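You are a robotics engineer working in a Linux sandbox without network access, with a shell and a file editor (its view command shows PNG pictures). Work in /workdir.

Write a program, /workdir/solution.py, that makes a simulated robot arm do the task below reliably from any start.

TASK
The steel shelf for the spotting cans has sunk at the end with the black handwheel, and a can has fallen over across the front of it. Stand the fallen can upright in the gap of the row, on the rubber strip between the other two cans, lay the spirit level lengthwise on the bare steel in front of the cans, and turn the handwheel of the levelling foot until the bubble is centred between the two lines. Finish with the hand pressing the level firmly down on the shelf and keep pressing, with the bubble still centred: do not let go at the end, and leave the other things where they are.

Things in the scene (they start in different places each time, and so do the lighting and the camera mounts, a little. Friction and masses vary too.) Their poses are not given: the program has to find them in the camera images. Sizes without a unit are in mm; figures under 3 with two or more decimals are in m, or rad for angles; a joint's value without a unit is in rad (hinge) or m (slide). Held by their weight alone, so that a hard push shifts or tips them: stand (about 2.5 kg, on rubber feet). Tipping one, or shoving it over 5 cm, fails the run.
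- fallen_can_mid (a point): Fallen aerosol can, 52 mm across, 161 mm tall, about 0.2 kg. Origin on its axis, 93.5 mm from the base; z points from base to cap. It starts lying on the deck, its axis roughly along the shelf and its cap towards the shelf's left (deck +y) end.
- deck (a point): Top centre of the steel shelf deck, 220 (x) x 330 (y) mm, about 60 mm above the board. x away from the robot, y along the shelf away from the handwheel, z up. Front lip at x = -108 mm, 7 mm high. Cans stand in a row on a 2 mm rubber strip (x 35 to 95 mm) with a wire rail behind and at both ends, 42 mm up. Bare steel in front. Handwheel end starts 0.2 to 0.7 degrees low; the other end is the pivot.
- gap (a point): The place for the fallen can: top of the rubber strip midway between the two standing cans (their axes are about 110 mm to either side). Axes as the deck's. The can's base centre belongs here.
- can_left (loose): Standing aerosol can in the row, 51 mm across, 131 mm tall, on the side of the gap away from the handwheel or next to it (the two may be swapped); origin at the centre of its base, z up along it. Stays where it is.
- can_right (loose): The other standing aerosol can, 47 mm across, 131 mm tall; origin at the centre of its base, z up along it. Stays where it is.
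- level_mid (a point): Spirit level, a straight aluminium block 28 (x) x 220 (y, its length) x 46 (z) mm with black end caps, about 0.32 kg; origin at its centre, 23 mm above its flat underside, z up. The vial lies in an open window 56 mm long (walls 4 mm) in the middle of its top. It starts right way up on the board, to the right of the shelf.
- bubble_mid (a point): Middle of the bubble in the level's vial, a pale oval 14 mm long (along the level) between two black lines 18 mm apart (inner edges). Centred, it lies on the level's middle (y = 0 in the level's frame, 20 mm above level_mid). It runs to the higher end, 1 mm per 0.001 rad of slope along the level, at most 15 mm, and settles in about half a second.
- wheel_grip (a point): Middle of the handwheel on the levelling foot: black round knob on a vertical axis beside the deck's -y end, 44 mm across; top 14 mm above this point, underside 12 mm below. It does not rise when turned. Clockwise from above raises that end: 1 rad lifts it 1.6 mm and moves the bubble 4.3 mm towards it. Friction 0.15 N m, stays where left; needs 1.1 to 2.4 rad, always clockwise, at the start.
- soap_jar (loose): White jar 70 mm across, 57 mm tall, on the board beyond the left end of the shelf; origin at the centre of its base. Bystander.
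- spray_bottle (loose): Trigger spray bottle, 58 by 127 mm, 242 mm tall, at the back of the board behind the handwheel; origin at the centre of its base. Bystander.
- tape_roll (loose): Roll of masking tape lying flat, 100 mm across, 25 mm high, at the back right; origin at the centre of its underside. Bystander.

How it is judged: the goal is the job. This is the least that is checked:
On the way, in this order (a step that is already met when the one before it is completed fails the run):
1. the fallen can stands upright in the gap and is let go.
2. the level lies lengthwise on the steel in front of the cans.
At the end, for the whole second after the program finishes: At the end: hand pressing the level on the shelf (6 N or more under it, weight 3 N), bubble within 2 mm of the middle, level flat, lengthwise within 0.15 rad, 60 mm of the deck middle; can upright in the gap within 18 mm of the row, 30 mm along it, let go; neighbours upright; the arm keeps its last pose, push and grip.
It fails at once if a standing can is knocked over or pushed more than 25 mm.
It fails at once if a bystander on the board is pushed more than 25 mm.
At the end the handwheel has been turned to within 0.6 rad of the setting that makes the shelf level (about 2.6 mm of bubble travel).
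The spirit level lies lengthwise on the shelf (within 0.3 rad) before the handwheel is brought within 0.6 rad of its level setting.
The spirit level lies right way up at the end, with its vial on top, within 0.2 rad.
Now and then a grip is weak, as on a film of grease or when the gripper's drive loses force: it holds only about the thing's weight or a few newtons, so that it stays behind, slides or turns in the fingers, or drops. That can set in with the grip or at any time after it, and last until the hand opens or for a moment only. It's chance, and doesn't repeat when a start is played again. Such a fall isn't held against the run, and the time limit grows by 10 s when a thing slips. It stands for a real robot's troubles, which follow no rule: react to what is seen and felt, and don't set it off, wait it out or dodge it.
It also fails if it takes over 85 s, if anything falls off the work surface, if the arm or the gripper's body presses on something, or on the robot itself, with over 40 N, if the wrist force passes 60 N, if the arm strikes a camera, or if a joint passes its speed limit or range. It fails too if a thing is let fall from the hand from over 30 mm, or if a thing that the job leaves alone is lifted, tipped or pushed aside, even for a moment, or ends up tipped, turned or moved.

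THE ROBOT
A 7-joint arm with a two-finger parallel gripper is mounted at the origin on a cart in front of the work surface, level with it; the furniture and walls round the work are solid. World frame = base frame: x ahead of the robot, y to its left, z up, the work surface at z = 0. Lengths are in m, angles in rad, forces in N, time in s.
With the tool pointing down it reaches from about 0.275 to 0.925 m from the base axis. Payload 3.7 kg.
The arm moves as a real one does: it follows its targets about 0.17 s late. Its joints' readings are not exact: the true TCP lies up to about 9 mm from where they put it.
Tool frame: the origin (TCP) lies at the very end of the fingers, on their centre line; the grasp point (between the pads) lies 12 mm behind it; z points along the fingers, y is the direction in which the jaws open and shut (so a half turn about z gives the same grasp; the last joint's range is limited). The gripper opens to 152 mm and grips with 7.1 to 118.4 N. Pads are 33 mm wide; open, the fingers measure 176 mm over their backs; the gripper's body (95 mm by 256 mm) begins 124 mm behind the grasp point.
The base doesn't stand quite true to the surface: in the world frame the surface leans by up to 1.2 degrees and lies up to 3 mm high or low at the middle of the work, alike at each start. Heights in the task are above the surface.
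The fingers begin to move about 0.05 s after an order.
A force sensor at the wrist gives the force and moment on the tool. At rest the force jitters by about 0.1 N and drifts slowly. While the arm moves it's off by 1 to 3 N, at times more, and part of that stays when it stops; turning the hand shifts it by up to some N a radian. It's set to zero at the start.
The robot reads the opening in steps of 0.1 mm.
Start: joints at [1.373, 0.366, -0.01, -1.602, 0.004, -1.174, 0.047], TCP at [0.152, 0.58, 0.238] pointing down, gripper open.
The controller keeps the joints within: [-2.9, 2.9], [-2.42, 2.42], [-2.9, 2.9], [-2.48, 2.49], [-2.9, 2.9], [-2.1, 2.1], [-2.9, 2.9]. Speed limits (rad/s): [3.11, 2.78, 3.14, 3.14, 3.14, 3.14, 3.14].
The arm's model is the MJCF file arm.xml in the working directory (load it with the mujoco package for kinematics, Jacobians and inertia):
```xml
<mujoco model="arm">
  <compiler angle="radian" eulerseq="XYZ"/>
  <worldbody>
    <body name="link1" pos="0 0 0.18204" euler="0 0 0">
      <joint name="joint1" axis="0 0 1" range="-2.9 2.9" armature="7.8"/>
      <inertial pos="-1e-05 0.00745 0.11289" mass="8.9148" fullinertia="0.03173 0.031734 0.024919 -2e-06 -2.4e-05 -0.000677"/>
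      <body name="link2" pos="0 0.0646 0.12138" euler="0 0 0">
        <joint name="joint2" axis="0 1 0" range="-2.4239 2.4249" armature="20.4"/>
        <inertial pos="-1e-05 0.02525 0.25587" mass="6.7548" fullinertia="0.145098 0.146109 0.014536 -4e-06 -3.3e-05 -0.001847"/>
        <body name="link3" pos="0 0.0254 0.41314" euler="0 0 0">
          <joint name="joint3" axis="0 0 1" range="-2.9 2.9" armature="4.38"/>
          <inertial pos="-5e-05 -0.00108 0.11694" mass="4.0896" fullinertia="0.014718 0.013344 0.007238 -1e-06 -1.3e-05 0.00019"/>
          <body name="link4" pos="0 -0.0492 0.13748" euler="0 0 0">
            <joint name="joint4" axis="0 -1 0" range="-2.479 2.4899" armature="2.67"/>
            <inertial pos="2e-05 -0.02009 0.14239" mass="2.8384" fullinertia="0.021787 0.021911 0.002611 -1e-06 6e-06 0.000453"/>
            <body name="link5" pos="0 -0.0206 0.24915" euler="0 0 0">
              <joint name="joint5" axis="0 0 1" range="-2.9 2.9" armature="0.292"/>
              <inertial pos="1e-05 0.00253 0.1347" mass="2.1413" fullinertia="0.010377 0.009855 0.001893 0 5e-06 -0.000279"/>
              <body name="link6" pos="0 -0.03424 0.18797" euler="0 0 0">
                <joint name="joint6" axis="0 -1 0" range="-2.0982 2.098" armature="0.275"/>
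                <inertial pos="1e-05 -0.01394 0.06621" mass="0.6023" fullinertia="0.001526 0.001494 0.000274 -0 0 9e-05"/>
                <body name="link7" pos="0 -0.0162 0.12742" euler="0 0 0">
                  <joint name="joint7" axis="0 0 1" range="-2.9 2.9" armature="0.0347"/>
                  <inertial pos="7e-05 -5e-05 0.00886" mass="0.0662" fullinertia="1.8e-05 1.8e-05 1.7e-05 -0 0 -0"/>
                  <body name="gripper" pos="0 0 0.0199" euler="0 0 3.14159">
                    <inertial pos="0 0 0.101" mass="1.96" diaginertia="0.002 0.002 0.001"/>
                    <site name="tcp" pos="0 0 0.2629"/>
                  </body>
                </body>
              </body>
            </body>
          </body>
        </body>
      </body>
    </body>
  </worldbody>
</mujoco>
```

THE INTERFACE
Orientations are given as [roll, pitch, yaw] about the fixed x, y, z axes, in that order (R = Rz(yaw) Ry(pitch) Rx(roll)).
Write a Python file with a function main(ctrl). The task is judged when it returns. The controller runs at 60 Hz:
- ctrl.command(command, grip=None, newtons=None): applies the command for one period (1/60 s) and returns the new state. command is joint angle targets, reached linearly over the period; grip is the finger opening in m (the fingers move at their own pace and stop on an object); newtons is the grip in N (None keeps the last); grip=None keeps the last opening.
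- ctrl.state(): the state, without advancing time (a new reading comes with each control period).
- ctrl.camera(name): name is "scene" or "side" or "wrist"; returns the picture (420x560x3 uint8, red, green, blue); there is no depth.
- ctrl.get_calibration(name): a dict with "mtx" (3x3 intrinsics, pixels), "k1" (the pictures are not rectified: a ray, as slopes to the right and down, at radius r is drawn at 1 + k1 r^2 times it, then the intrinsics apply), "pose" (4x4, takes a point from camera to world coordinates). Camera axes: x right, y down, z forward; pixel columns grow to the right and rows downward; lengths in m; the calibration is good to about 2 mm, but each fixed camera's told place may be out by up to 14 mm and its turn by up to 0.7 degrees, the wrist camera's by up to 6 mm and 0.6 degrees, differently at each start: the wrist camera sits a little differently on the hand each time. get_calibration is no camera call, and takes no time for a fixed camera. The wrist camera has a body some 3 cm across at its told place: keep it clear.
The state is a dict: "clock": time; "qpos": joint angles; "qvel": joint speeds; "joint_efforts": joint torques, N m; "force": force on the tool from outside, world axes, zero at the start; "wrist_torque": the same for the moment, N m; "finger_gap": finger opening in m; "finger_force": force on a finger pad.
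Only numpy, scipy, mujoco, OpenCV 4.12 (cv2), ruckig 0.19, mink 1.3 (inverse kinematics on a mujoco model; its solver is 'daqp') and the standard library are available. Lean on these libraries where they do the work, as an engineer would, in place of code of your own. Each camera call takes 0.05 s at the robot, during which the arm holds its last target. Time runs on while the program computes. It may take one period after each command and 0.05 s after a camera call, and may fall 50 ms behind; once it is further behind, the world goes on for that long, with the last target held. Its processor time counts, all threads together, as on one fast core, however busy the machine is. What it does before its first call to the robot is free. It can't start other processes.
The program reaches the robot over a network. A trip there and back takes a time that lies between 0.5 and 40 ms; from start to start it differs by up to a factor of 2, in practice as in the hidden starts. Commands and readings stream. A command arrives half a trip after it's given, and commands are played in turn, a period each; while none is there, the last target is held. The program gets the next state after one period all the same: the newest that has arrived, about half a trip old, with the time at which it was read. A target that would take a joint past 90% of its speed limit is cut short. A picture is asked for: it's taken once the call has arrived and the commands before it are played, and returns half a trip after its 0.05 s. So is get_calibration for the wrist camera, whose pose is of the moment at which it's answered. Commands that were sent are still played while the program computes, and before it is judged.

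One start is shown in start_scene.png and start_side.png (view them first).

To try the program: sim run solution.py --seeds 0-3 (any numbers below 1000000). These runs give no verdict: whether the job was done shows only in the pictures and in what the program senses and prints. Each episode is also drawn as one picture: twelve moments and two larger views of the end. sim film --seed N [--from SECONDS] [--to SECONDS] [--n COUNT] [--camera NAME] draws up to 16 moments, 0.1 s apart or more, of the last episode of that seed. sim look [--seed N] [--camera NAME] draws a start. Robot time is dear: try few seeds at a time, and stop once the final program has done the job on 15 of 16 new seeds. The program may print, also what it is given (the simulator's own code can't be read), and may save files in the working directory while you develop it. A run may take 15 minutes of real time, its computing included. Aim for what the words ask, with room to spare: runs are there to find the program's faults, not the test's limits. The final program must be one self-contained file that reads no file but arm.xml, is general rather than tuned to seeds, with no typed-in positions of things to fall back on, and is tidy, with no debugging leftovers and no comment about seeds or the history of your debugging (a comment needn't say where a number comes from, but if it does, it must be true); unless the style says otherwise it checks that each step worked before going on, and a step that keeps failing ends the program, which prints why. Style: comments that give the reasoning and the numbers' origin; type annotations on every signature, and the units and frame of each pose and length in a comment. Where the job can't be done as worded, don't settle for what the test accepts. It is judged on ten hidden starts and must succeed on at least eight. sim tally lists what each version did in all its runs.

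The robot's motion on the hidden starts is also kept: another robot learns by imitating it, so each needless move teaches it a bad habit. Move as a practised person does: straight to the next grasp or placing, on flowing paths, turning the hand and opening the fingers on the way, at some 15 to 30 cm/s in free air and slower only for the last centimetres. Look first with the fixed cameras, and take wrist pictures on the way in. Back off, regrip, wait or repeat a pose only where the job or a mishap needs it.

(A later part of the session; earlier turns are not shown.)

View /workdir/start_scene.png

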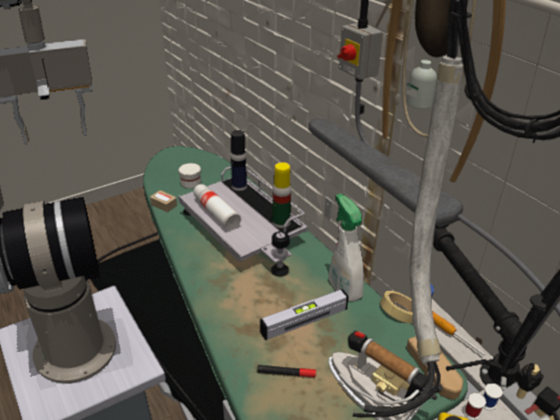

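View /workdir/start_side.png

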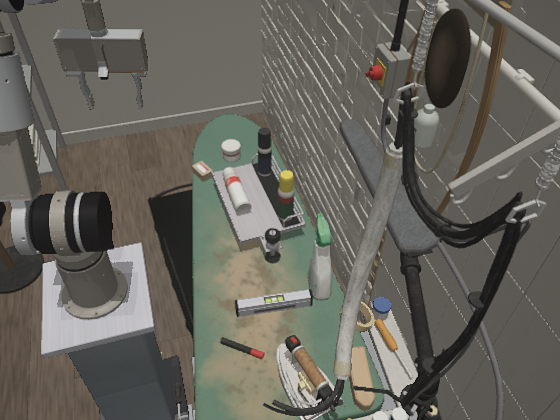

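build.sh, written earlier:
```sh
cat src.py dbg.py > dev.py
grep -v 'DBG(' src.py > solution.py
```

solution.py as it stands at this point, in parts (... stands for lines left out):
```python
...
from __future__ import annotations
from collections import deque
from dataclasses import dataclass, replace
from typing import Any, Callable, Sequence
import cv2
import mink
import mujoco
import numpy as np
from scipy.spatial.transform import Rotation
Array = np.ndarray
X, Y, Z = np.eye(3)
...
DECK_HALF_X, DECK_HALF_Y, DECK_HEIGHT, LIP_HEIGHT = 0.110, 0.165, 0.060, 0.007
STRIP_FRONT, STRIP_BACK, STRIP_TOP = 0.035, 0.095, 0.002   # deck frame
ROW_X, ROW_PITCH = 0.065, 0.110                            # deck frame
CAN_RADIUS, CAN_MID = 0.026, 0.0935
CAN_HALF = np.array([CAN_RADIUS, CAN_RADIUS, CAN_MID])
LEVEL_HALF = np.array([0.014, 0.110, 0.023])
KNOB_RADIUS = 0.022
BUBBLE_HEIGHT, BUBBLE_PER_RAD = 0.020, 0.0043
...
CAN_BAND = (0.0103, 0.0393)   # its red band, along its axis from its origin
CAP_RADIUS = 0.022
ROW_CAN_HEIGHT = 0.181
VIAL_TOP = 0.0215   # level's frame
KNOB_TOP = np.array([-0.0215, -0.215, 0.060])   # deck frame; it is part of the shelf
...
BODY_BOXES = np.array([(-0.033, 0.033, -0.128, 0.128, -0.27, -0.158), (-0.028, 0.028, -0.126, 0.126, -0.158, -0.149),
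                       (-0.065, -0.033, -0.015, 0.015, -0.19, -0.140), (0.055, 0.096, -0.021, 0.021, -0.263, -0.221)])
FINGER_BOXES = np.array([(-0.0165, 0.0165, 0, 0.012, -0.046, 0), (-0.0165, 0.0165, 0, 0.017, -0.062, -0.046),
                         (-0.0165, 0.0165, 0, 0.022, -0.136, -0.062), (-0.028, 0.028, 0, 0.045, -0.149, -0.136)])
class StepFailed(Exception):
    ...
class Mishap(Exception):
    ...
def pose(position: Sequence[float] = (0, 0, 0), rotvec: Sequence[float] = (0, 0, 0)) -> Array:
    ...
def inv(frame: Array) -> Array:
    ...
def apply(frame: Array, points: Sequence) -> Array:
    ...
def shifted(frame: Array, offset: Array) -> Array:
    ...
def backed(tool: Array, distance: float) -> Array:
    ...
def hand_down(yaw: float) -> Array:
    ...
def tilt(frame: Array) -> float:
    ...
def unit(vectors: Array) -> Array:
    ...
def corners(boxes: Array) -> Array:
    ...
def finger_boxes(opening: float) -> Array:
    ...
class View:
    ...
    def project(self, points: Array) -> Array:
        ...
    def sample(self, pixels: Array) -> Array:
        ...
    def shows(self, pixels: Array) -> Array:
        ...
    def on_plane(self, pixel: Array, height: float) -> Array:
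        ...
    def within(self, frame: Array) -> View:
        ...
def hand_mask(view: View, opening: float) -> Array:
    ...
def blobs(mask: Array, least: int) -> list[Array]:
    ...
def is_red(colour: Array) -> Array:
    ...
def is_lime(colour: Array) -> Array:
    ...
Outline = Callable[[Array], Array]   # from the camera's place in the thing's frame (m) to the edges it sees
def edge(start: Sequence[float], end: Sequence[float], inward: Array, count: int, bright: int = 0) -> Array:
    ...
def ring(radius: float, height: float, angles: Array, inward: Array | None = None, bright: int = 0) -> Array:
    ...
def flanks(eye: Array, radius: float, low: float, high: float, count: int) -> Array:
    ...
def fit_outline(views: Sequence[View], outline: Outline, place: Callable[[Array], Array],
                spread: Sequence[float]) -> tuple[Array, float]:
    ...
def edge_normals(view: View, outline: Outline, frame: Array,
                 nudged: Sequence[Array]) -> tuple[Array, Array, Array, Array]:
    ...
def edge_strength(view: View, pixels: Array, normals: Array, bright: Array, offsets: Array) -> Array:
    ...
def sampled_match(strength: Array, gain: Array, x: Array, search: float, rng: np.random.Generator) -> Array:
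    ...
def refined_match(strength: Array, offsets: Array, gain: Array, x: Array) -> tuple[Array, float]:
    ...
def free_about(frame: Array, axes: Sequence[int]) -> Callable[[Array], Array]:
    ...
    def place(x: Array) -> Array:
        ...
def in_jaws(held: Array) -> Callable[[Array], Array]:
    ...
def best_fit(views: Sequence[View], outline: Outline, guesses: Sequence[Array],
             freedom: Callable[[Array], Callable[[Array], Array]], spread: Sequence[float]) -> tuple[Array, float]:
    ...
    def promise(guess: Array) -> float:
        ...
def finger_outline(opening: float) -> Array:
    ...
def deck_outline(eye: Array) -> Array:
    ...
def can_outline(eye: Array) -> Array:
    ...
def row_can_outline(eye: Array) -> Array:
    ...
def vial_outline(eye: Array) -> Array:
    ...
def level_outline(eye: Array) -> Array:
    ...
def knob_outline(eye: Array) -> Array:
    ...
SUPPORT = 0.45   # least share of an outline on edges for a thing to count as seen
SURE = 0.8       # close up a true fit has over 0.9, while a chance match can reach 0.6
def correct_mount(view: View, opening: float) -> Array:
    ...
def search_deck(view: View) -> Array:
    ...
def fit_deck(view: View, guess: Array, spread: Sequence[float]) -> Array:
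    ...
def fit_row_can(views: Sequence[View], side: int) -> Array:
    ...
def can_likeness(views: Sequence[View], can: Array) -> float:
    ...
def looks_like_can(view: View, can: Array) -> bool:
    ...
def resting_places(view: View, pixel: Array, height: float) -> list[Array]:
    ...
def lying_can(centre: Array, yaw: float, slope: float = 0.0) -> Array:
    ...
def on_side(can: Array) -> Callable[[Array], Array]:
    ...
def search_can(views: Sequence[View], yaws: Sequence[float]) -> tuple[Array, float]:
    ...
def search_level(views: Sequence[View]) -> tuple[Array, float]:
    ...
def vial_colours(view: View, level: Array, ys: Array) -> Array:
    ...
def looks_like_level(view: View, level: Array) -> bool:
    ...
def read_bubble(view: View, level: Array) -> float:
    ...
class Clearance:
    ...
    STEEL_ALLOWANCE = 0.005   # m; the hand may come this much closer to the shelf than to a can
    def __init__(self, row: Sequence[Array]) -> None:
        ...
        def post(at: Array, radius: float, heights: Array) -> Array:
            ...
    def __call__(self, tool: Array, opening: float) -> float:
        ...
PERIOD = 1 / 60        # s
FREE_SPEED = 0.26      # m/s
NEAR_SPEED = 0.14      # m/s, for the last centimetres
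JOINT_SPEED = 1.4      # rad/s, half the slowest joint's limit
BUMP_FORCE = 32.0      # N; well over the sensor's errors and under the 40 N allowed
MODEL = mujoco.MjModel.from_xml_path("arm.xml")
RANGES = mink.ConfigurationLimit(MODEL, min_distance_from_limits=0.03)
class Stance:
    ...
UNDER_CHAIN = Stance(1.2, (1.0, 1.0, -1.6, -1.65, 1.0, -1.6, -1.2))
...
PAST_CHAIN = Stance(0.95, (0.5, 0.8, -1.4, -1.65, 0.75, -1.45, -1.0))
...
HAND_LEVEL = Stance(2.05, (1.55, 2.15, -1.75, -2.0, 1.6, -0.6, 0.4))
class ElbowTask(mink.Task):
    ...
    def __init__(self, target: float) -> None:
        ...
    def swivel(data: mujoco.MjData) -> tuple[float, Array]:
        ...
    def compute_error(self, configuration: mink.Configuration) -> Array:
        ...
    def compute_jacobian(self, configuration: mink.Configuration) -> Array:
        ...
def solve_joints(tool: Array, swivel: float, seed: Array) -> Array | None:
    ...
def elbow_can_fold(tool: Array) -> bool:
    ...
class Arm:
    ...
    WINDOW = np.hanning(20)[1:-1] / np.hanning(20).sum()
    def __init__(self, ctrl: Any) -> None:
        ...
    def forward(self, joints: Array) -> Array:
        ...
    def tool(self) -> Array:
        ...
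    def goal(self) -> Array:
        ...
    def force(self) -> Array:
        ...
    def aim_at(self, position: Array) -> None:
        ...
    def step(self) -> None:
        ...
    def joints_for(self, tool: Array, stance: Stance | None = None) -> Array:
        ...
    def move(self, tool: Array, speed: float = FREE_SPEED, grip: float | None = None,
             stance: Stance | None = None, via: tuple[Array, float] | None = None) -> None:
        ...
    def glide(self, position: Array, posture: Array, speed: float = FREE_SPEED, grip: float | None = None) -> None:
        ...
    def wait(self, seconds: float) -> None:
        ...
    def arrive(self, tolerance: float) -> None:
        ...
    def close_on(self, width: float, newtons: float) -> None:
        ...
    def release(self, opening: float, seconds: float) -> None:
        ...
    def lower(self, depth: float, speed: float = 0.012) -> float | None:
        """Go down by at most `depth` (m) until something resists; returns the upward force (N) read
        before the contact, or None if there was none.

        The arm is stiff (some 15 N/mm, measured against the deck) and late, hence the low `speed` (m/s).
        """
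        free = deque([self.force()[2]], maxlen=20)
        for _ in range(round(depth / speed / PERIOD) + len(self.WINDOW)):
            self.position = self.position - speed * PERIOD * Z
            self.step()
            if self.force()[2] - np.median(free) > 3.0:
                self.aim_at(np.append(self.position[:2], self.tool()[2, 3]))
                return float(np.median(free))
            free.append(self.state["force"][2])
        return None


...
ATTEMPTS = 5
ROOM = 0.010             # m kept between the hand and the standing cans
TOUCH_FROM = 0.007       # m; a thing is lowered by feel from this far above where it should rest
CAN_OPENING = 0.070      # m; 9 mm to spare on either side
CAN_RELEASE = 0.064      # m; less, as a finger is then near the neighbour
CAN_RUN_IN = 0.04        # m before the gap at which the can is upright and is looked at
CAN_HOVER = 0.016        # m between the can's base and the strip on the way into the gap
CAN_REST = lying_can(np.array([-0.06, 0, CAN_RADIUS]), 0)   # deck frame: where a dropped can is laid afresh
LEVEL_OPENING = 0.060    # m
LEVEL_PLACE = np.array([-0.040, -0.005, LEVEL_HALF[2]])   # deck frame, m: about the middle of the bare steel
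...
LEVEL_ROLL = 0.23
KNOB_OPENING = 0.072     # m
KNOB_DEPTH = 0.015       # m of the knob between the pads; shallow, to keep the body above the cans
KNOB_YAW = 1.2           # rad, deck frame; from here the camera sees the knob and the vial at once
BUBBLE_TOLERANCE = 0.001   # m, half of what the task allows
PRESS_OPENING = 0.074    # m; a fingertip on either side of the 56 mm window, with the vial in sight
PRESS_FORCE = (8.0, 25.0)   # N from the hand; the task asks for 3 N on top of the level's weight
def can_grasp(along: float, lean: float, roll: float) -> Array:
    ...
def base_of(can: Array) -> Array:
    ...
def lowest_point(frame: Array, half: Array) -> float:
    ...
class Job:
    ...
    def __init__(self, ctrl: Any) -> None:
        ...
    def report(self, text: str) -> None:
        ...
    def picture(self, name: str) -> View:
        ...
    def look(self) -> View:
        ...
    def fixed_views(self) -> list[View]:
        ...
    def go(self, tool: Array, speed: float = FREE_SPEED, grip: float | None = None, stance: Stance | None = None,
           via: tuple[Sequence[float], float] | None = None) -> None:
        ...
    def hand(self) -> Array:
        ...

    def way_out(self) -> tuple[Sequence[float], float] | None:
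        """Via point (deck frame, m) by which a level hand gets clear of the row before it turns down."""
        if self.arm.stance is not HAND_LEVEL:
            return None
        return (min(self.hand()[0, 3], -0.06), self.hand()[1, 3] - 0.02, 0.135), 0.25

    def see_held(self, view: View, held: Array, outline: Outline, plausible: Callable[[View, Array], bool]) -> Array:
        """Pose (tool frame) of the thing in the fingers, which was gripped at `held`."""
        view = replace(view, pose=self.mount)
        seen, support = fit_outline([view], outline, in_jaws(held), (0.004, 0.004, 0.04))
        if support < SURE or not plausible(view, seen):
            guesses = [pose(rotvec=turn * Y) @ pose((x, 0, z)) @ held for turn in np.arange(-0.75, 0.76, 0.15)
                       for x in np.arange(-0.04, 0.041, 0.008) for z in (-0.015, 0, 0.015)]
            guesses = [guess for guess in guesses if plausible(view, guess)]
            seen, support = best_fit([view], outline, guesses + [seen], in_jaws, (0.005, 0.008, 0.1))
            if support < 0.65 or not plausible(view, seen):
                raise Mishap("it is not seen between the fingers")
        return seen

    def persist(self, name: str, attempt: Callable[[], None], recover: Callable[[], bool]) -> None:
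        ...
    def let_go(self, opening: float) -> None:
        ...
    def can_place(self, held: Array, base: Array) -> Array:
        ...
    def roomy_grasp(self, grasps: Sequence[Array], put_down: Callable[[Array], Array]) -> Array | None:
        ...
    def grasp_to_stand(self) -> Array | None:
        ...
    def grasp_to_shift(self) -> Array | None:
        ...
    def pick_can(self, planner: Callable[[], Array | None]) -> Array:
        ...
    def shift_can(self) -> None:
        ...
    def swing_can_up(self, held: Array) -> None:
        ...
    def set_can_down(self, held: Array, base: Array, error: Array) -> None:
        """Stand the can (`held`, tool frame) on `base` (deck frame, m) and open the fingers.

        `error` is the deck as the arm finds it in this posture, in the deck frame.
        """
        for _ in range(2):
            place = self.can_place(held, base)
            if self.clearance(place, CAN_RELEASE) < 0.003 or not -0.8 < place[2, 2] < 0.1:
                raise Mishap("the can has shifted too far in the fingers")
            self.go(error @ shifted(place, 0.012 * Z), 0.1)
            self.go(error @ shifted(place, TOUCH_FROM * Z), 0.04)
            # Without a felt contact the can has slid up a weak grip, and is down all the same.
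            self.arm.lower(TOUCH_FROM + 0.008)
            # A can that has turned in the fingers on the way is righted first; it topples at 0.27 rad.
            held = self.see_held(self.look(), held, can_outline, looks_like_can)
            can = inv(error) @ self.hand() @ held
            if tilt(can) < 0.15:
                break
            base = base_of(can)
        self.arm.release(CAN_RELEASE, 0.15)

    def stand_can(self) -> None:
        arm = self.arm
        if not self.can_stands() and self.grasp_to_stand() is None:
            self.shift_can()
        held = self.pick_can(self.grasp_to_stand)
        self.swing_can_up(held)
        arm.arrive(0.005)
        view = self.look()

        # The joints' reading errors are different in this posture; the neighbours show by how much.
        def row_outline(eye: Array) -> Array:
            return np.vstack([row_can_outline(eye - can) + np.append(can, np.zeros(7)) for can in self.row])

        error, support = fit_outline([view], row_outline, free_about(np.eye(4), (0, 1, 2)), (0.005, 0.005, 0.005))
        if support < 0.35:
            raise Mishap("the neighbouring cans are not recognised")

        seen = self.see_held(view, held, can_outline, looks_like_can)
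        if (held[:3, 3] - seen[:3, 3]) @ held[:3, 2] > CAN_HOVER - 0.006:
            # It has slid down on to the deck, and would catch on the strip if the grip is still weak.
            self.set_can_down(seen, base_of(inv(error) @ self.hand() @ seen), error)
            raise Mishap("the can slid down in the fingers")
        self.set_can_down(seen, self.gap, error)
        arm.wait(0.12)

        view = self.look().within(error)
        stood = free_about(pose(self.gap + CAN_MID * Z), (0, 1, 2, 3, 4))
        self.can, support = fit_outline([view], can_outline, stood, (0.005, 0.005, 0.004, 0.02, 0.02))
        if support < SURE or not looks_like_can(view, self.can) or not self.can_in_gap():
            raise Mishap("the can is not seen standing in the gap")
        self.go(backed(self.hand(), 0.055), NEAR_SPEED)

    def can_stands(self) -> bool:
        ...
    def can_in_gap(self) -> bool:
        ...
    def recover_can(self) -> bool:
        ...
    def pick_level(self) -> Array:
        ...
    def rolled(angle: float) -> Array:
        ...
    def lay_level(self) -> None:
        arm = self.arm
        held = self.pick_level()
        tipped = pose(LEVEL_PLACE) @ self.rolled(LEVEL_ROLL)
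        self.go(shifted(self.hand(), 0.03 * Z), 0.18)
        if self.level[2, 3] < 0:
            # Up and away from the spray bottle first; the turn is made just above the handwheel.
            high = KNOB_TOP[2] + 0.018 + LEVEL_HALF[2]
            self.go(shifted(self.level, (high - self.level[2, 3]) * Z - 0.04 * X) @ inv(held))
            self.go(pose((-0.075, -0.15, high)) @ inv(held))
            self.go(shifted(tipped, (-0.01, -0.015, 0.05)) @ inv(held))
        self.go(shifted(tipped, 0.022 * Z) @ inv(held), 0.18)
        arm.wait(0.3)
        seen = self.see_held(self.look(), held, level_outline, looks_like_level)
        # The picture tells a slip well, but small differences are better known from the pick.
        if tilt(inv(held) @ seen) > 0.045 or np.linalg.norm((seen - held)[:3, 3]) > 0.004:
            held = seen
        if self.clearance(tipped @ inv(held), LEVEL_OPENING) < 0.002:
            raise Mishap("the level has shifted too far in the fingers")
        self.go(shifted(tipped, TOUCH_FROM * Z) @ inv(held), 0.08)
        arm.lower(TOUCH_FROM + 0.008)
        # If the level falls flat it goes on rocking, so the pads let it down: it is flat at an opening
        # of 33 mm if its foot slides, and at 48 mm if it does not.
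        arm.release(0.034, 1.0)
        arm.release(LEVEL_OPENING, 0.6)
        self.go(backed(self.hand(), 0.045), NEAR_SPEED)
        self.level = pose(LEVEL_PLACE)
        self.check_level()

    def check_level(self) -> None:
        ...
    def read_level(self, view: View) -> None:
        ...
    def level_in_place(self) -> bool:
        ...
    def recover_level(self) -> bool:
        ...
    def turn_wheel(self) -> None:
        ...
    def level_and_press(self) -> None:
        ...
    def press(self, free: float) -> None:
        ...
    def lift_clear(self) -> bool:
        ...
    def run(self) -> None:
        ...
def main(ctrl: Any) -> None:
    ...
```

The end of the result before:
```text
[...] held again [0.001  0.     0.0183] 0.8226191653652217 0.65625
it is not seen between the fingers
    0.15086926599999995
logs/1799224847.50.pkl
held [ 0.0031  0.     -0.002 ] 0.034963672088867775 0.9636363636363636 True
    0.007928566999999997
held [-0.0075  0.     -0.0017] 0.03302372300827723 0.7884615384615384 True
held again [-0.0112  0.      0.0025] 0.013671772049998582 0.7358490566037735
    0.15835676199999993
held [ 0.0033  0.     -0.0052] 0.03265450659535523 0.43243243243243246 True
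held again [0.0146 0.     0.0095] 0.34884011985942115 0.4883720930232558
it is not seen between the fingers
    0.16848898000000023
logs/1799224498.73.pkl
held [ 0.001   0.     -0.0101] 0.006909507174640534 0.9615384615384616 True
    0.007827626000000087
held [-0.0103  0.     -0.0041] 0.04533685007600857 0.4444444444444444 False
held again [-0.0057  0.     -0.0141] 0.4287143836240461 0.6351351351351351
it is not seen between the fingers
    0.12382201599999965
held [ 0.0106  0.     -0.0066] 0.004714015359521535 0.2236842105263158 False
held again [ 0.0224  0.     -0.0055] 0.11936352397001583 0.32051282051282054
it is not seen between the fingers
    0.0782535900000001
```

```bash
cd /workdir && cat > ed4.py <<'E'
exec(open('ed1.py').read().split("rep('''")[0])
rep('''    def see_held(self, view: View, held: Array, outline: Outline, plausible: Callable[[View, Array], bool]) -> Array:
        """Pose (tool frame) of the thing in the fingers, which was gripped at `held`."""''','''    def see_held(self, view: View, held: Array, outline: Outline,
                 plausible: Callable[[View, Array], bool]) -> Array | None:
        """Pose (tool frame) of the thing in the fingers, which was gripped at `held`; None if it is not seen."""''')
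rep('''                raise Mishap("it is not seen between the fingers")''','''                return None''')
rep('''            held = self.see_held(self.look(), held, can_outline, looks_like_can)
            can = inv(error) @ self.hand() @ held
            if tilt(can) < 0.15:
                break
            base = base_of(can)
''','''            held = self.see_held(self.look(), held, can_outline, looks_like_can)
            if held is None or tilt(self.hand() @ held) < 0.15:
                break
            base = base_of(inv(error) @ self.hand() @ held)
''')
rep('''        seen = self.see_held(view, held, can_outline, looks_like_can)
''','''        seen = self.see_held(view, held, can_outline, looks_like_can)
        if seen is None:
            raise Mishap("the can is not seen between the fingers")
''')
rep('''        seen = self.see_held(self.look(), held, level_outline, looks_like_level)
''','''        seen = self.see_held(self.look(), held, level_outline, looks_like_level)
        if seen is None:
            raise Mishap("the level is not seen between the fingers")
''')
open('src.py','w').write(s)
E
python ed4.py && sh build.sh
mk(){ (cat dev.py; echo "INJ=$2"; cat inj.py) > $1; }
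mk i1.py "[(.052,0,.8),(.028,0,.7),(.044,0.3,9)]"; mk i2.py "[(.052,0.7,.5),(.028,1.0,.4)]"; mk i3.py "[(.052,1.5,.12),(.028,1.5,.4)]"
(sim run i1.py --seeds 11 > o1.txt &  sim run i2.py --seeds 12 > o2.txt & sim run i3.py --seeds 13 > o3.txt & wait); cat o1.txt o2.txt o3.txt | grep -v -e turning -e ' deck \[' 
```

```text
seed 11: ran (51.64 s, 0.86 s of it while the program computed)
  peaks (forces smoothed over 0.04 s; joint_speed as a share of its limit): {'wrist_N': 16.85, 'joint_speed': 0.47}
  printed:
      0.4  . start [array([0.0659, 0.1033, 0.002 ]), array([ 0.066 , -0.1099,  0.002 ])] [-0.0656 -0.0054  0.026 ] 0.8854 [ 0.026  -0.3753 -0.037 ] 0.9635
      0.4  . plan [0.0089 0.     0.0035] [ 0.9856  0.     -0.1692] 0.0124
      0.4  . plan [0.0089 0.     0.0035] [ 0.9856  0.     -0.1692] 0.0124
      3.0  . deck world [0.5337 0.1765 0.0656] [ 0.0202 -0.0157 -0.1309]
      3.0  . can [-0.0668 -0.0055  0.026 ] 0.8958 1.0
      3.0  . plan [0.0089 0.     0.0035] [ 0.9856  0.     -0.1692] 0.0124
      4.4  . closed 0.0514 49.9657 [0.4009 0.368  0.0319]
      5.3 s  standing the can: it slid out of the fingers
      6.7  . refound [-0.008 -0.002  0.026] [-0.0669  0.9978  0.    ] 0.9844
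      6.7  . plan [0.0089 0.     0.0035] [ 0.9856  0.     -0.1692] 0.0136
      6.7  . plan [0.0089 0.     0.0035] [ 0.9856  0.     -0.1692] 0.0136
      7.8  . can [ 0.003  -0.0019  0.026 ] 0.9583 1.0
      7.8  . plan [0.0089 0.     0.0035] [ 0.9856  0.     -0.1692] 0.0125
      9.2  . closed 0.0517 49.3054 [-0.3328 -0.6434  1.5248]
     11.5  . row [-0.0053  0.0015 -0.0054] 0.7945
     11.5  . held [ 0.0002  0.     -0.002 ] 0.012 0.72 True
     11.6  . held again [0.0052 0.     0.0302] 0.7118 0.5111
     11.5 s  standing the can: the can is not seen between the fingers
     14.3  . touch after 0.0258 0.1585
     15.7  . refound [-0.0402  0.0067  0.0935] [0. 0. 1.] 0.8906
     15.7  . plan [ 0.0075 -0.0023  0.0157] [ 0.8384 -0.2593 -0.4794] 0.0306
     16.4  . can [-0.0447  0.0085  0.0889] 0.9884 1.0
     16.4  . plan [ 0.0075 -0.0023  0.0157] [ 0.8384 -0.2593 -0.4794] 0.0306
     17.7  . closed 0.0514 49.8658 [-0.8484  1.6976 -0.4296]
     18.8  . row [-0.0057  0.0006 -0.0027] 0.875
     18.8  . held [ 0.0014 -0.0004 -0.0004] 0.0034 0.9184 True
     20.2  . touch after 0.0112 0.1741
     20.2  . held [ 0.0001 -0.      0.0001] 0.006 0.898 True
     20.6  . stood [ 0.0653 -0.0053  0.0945] 0.0072 1.0 1.0
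     21.0 s  standing the can: done
     23.4  . level [ 0.0211 -0.3897 -0.0324] 1.0 0.0
     24.7  . closed 0.0278 59.6342 [-1.0467  0.433   3.6473]
     25.5 s  laying the level: it slid out of the fingers
     27.0  . refound [ 0.0231 -0.3908 -0.037 ] [-0.9866 -0.1634  0.    ] 1.0
     27.9  . level [ 0.0211 -0.3907 -0.0326] 1.0 0.0
     29.2  . closed 0.0278 59.6237 [-1.0581  1.5579  3.0241]
     31.8  . held [-0.     -0.0013  0.    ] 0.0053 1.0 True
     33.1  . touch after 0.0126 0.0875
     36.3  . knob [-0.0222 -0.22    0.06  ] 1.0
     36.3 s  laying the level: done
     37.6  . closed 0.0428 25.0435 [-2.3474  3.01    5.4069]
     41.9 s  levelling and pressing: the bubble is not centred yet
     44.4  . closed 0.0428 25.0332 [-1.8526  3.1365  5.0077]
     49.8  . touch after 0.0069 0.1107
     50.0  .    press 16.2862
     50.1  .    press 16.2865
     50.3 s  pressing with 16.2 N, bubble at +0.1 mm
     50.3 s  levelling and pressing: done
    logs/1799225030.31.pkl
seed 11 drawn, picture: /workdir/pics/film_43_11.png
1 run
seed 12: ran (38.16 s, 0.7 s of it while the program computed)
  peaks (forces smoothed over 0.04 s; joint_speed as a share of its limit): {'wrist_N': 15.64, 'joint_speed': 0.66}
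  printed:
      0.4  . start [array([0.0594, 0.1094, 0.002 ]), array([ 0.0639, -0.1076,  0.002 ])] [-0.07   -0.0077  0.026 ] 0.9479 [-0.0114 -0.4011 -0.037 ] 1.0
      0.4  . plan [0.0087 0.     0.0027] [ 0.9664  0.     -0.2571] 0.0111
      0.4  . plan [0.0087 0.     0.0027] [ 0.9664  0.     -0.2571] 0.0111
      2.8  . deck world [0.5377 0.2224 0.065 ] [ 0.0199 -0.008  -0.0902]
      2.8  . can [-0.0677 -0.0064  0.026 ] 0.9896 1.0
      2.8  . plan [0.0087 0.     0.0027] [ 0.9664  0.     -0.2571] 0.0111
      4.2  . closed 0.0514 49.9919 [-0.4295  0.4676  1.0574]
      5.5 s  standing the can: it slid out of the fingers
      6.8  . refound [ 0.0175 -0.0447  0.026 ] [0.471  0.8821 0.    ] 0.8769
      6.9  . plan [ 0.0087 -0.0007  0.0027] [ 0.9633 -0.0772 -0.2571] 0.007
      7.0  . plan [ 0.0087 -0.0007  0.0027] [ 0.9633 -0.0772 -0.2571] 0.007
      8.2  . can [ 0.0127 -0.0452  0.026 ] 0.9583 1.0
      8.3  . plan [ 0.0087 -0.0007  0.0027] [ 0.9633 -0.0772 -0.2571] 0.0083
      9.7  . closed 0.0514 49.9908 [-0.215   0.6031  1.5383]
     11.5  . row [-0.0045  0.0025 -0.0015] 0.7945
     11.5  . held [-0.0014  0.0001  0.0002] 0.0163 0.9796 True
     12.9  . touch after 0.0108 0.1614
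     13.0  . held [ 0.0002 -0.     -0.    ] 0.0062 0.9796 True
     13.3  . stood [ 0.0657 -0.0006  0.0951] 0.0091 1.0 1.0
     13.7 s  standing the can: done
     16.2  . level [-0.0102 -0.4159 -0.0307] 1.0 0.0
     17.5  . closed 0.0278 59.6958 [0.2226 0.6019 3.1756]
     19.0 s  laying the level: it slid out of the fingers
     20.4  . refound [ 0.179  -0.1071 -0.037 ] [-0.8014 -0.5982  0.    ] 0.2812
     20.4  . refound [-0.0627 -0.313  -0.037 ] [-0.8379 -0.5459  0.    ] 1.0
     21.6  . level [-0.0606 -0.3251 -0.0347] 1.0 0.0
     22.9  . closed 0.0279 59.2135 [ 0.5394  0.6131 -2.3254]
     25.2  . held [-0.     -0.0012  0.001 ] 0.0011 0.9692 True
     26.5  . touch after 0.0128 0.087
     29.7  . knob [-0.0204 -0.2204  0.06  ] 1.0
     29.7 s  laying the level: done
     31.0  . closed 0.0429 24.9729 [-0.4519  0.3593  0.7958]
     36.3  . touch after 0.0076 0.1111
     36.5  .    press 14.9008
     36.6  .    press 14.7816
     36.8 s  pressing with 14.9 N, bubble at +0.0 mm
     36.8 s  levelling and pressing: done
    logs/1799225001.92.pkl
seed 12 drawn, picture: /workdir/pics/film_41_12.png
1 run
seed 13: ran (45.29 s, 0.77 s of it while the program computed)
  peaks (forces smoothed over 0.04 s; joint_speed as a share of its limit): {'wrist_N': 10.05, 'joint_speed': 0.61}
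  printed:
      0.4  . start [array([0.0657, 0.1093, 0.002 ]), array([ 0.0658, -0.1063,  0.002 ])] [-0.0694  0.0031  0.026 ] 0.9635 [-0.0448 -0.4359 -0.037 ] 1.0
      0.4  . plan [0.0087 0.     0.0027] [ 0.9664  0.     -0.2571] 0.0113
      0.4  . plan [0.0087 0.     0.0027] [ 0.9664  0.     -0.2571] 0.0113
      2.9  . deck world [0.5694 0.2139 0.0663] [ 0.0231 -0.0139 -0.0629]
      2.9  . can [-0.0669  0.0048  0.026 ] 0.9792 1.0
      2.9  . plan [ 0.0087  0.     -0.0048] [ 0.9664  0.     -0.2571] 0.0119
      4.3  . closed 0.0514 49.9862 [-0.4657 -0.0355  1.6196]
      6.0  . row [-0.0049  0.0002 -0.0041] 0.7632
      6.0  . held [ 0.0012  0.     -0.0009] 0.0116 0.5741 True
      6.1  . held again [ 0.013   0.     -0.0073] 0.8969 0.7849
      6.0 s  standing the can: the can is not seen between the fingers
      7.4  . touch after 0.009 0.168
      8.7  . refound [-0.041   0.0057  0.0935] [0. 0. 1.] 0.9635
      8.7  . plan [ 0.0075 -0.0023  0.0157] [ 0.8384 -0.2593 -0.4794] 0.0366
      9.4  . can [-0.0449  0.0069  0.0898] 0.9535 1.0
      9.4  . plan [ 0.0075 -0.0023  0.0157] [ 0.8384 -0.2593 -0.4794] 0.0366
     10.6  . closed 0.0514 49.9354 [-0.1612  1.3244  1.8881]
     11.6  . row [-0.0044 -0.0005 -0.0019] 0.75
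     11.6  . held [ 0.0007 -0.0002 -0.0018] 0.0053 0.9348 True
     12.9  . touch after 0.011 0.1768
     13.0  . held [-0.0001  0.      0.0001] 0.0016 0.8936 True
     13.3  . stood [ 0.0656 -0.0002  0.0941] 0.0071 0.9861 1.0
     13.7 s  standing the can: done
     16.3  . level [-0.0478 -0.4505 -0.0298] 1.0 0.0
     17.5  . closed 0.0279 59.5459 [0.7453 2.0559 5.6508]
     19.6 s  laying the level: it slid out of the fingers
     20.9  . refound [0. 0. 0.] [0. 1. 0.] 0.0
     20.9  . refound [-0.1049 -0.2227 -0.037 ] [-0.3037 -0.9528  0.    ] 0.8438
     22.2  . level [-0.0947 -0.2239 -0.0359] 0.3605 0.0
     22.2 s  laying the level: the level is not where it was seen
     23.5  . refound [-0.1123 -0.2737 -0.037 ] [-0.36  -0.933  0.   ] 0.8068
     24.5  . level [-0.1147 -0.2688 -0.0336] 0.7614 0.0
     25.8  . closed 0.0278 59.8241 [-0.0349 -0.8374 -2.4755]
     28.0  . held [-0.     -0.0027  0.0034] 0.0301 0.6212 True
     28.1  . held again [-0.      0.0074  0.0298] 0.2756 0.875
     28.0 s  laying the level: the level has shifted too far in the fingers
     30.3  . no touch
     31.9  . refound [-0.0452  0.0119  0.023 ] [ 0.0168 -0.9999  0.    ] 0.9688
     33.2 s  laying the level: the level does not lie in its place
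     34.6  . refound [-0.0502  0.0104  0.023 ] [-0.0194  0.9998  0.    ] 1.0
     35.3  . knob [-0.0212 -0.221   0.06  ] 1.0
     35.3 s  laying the level: done
     36.6  . closed 0.0428 25.0521 [-3.5382  4.9885  7.5978]
     42.1  . touch after 0.0064 0.1126
     42.2  .    press 0.1205
     42.4  .    press -0.2075
     42.6  .    press -0.2498
     42.7  .    press 0.0242
     42.9  .    press -0.0403
     43.1  .    press 0.0292
     43.2  .    press -0.0853
     43.4  .    press 4.8891
     43.6  .    press 4.8057
     43.7  .    press 9.7447
     43.9 s  pressing with 9.7 N, bubble at +0.0 mm
     43.9 s  levelling and pressing: done
    logs/1799225021.32.pkl
seed 13 drawn, picture: /workdir/pics/film_42_13.png
1 run
```

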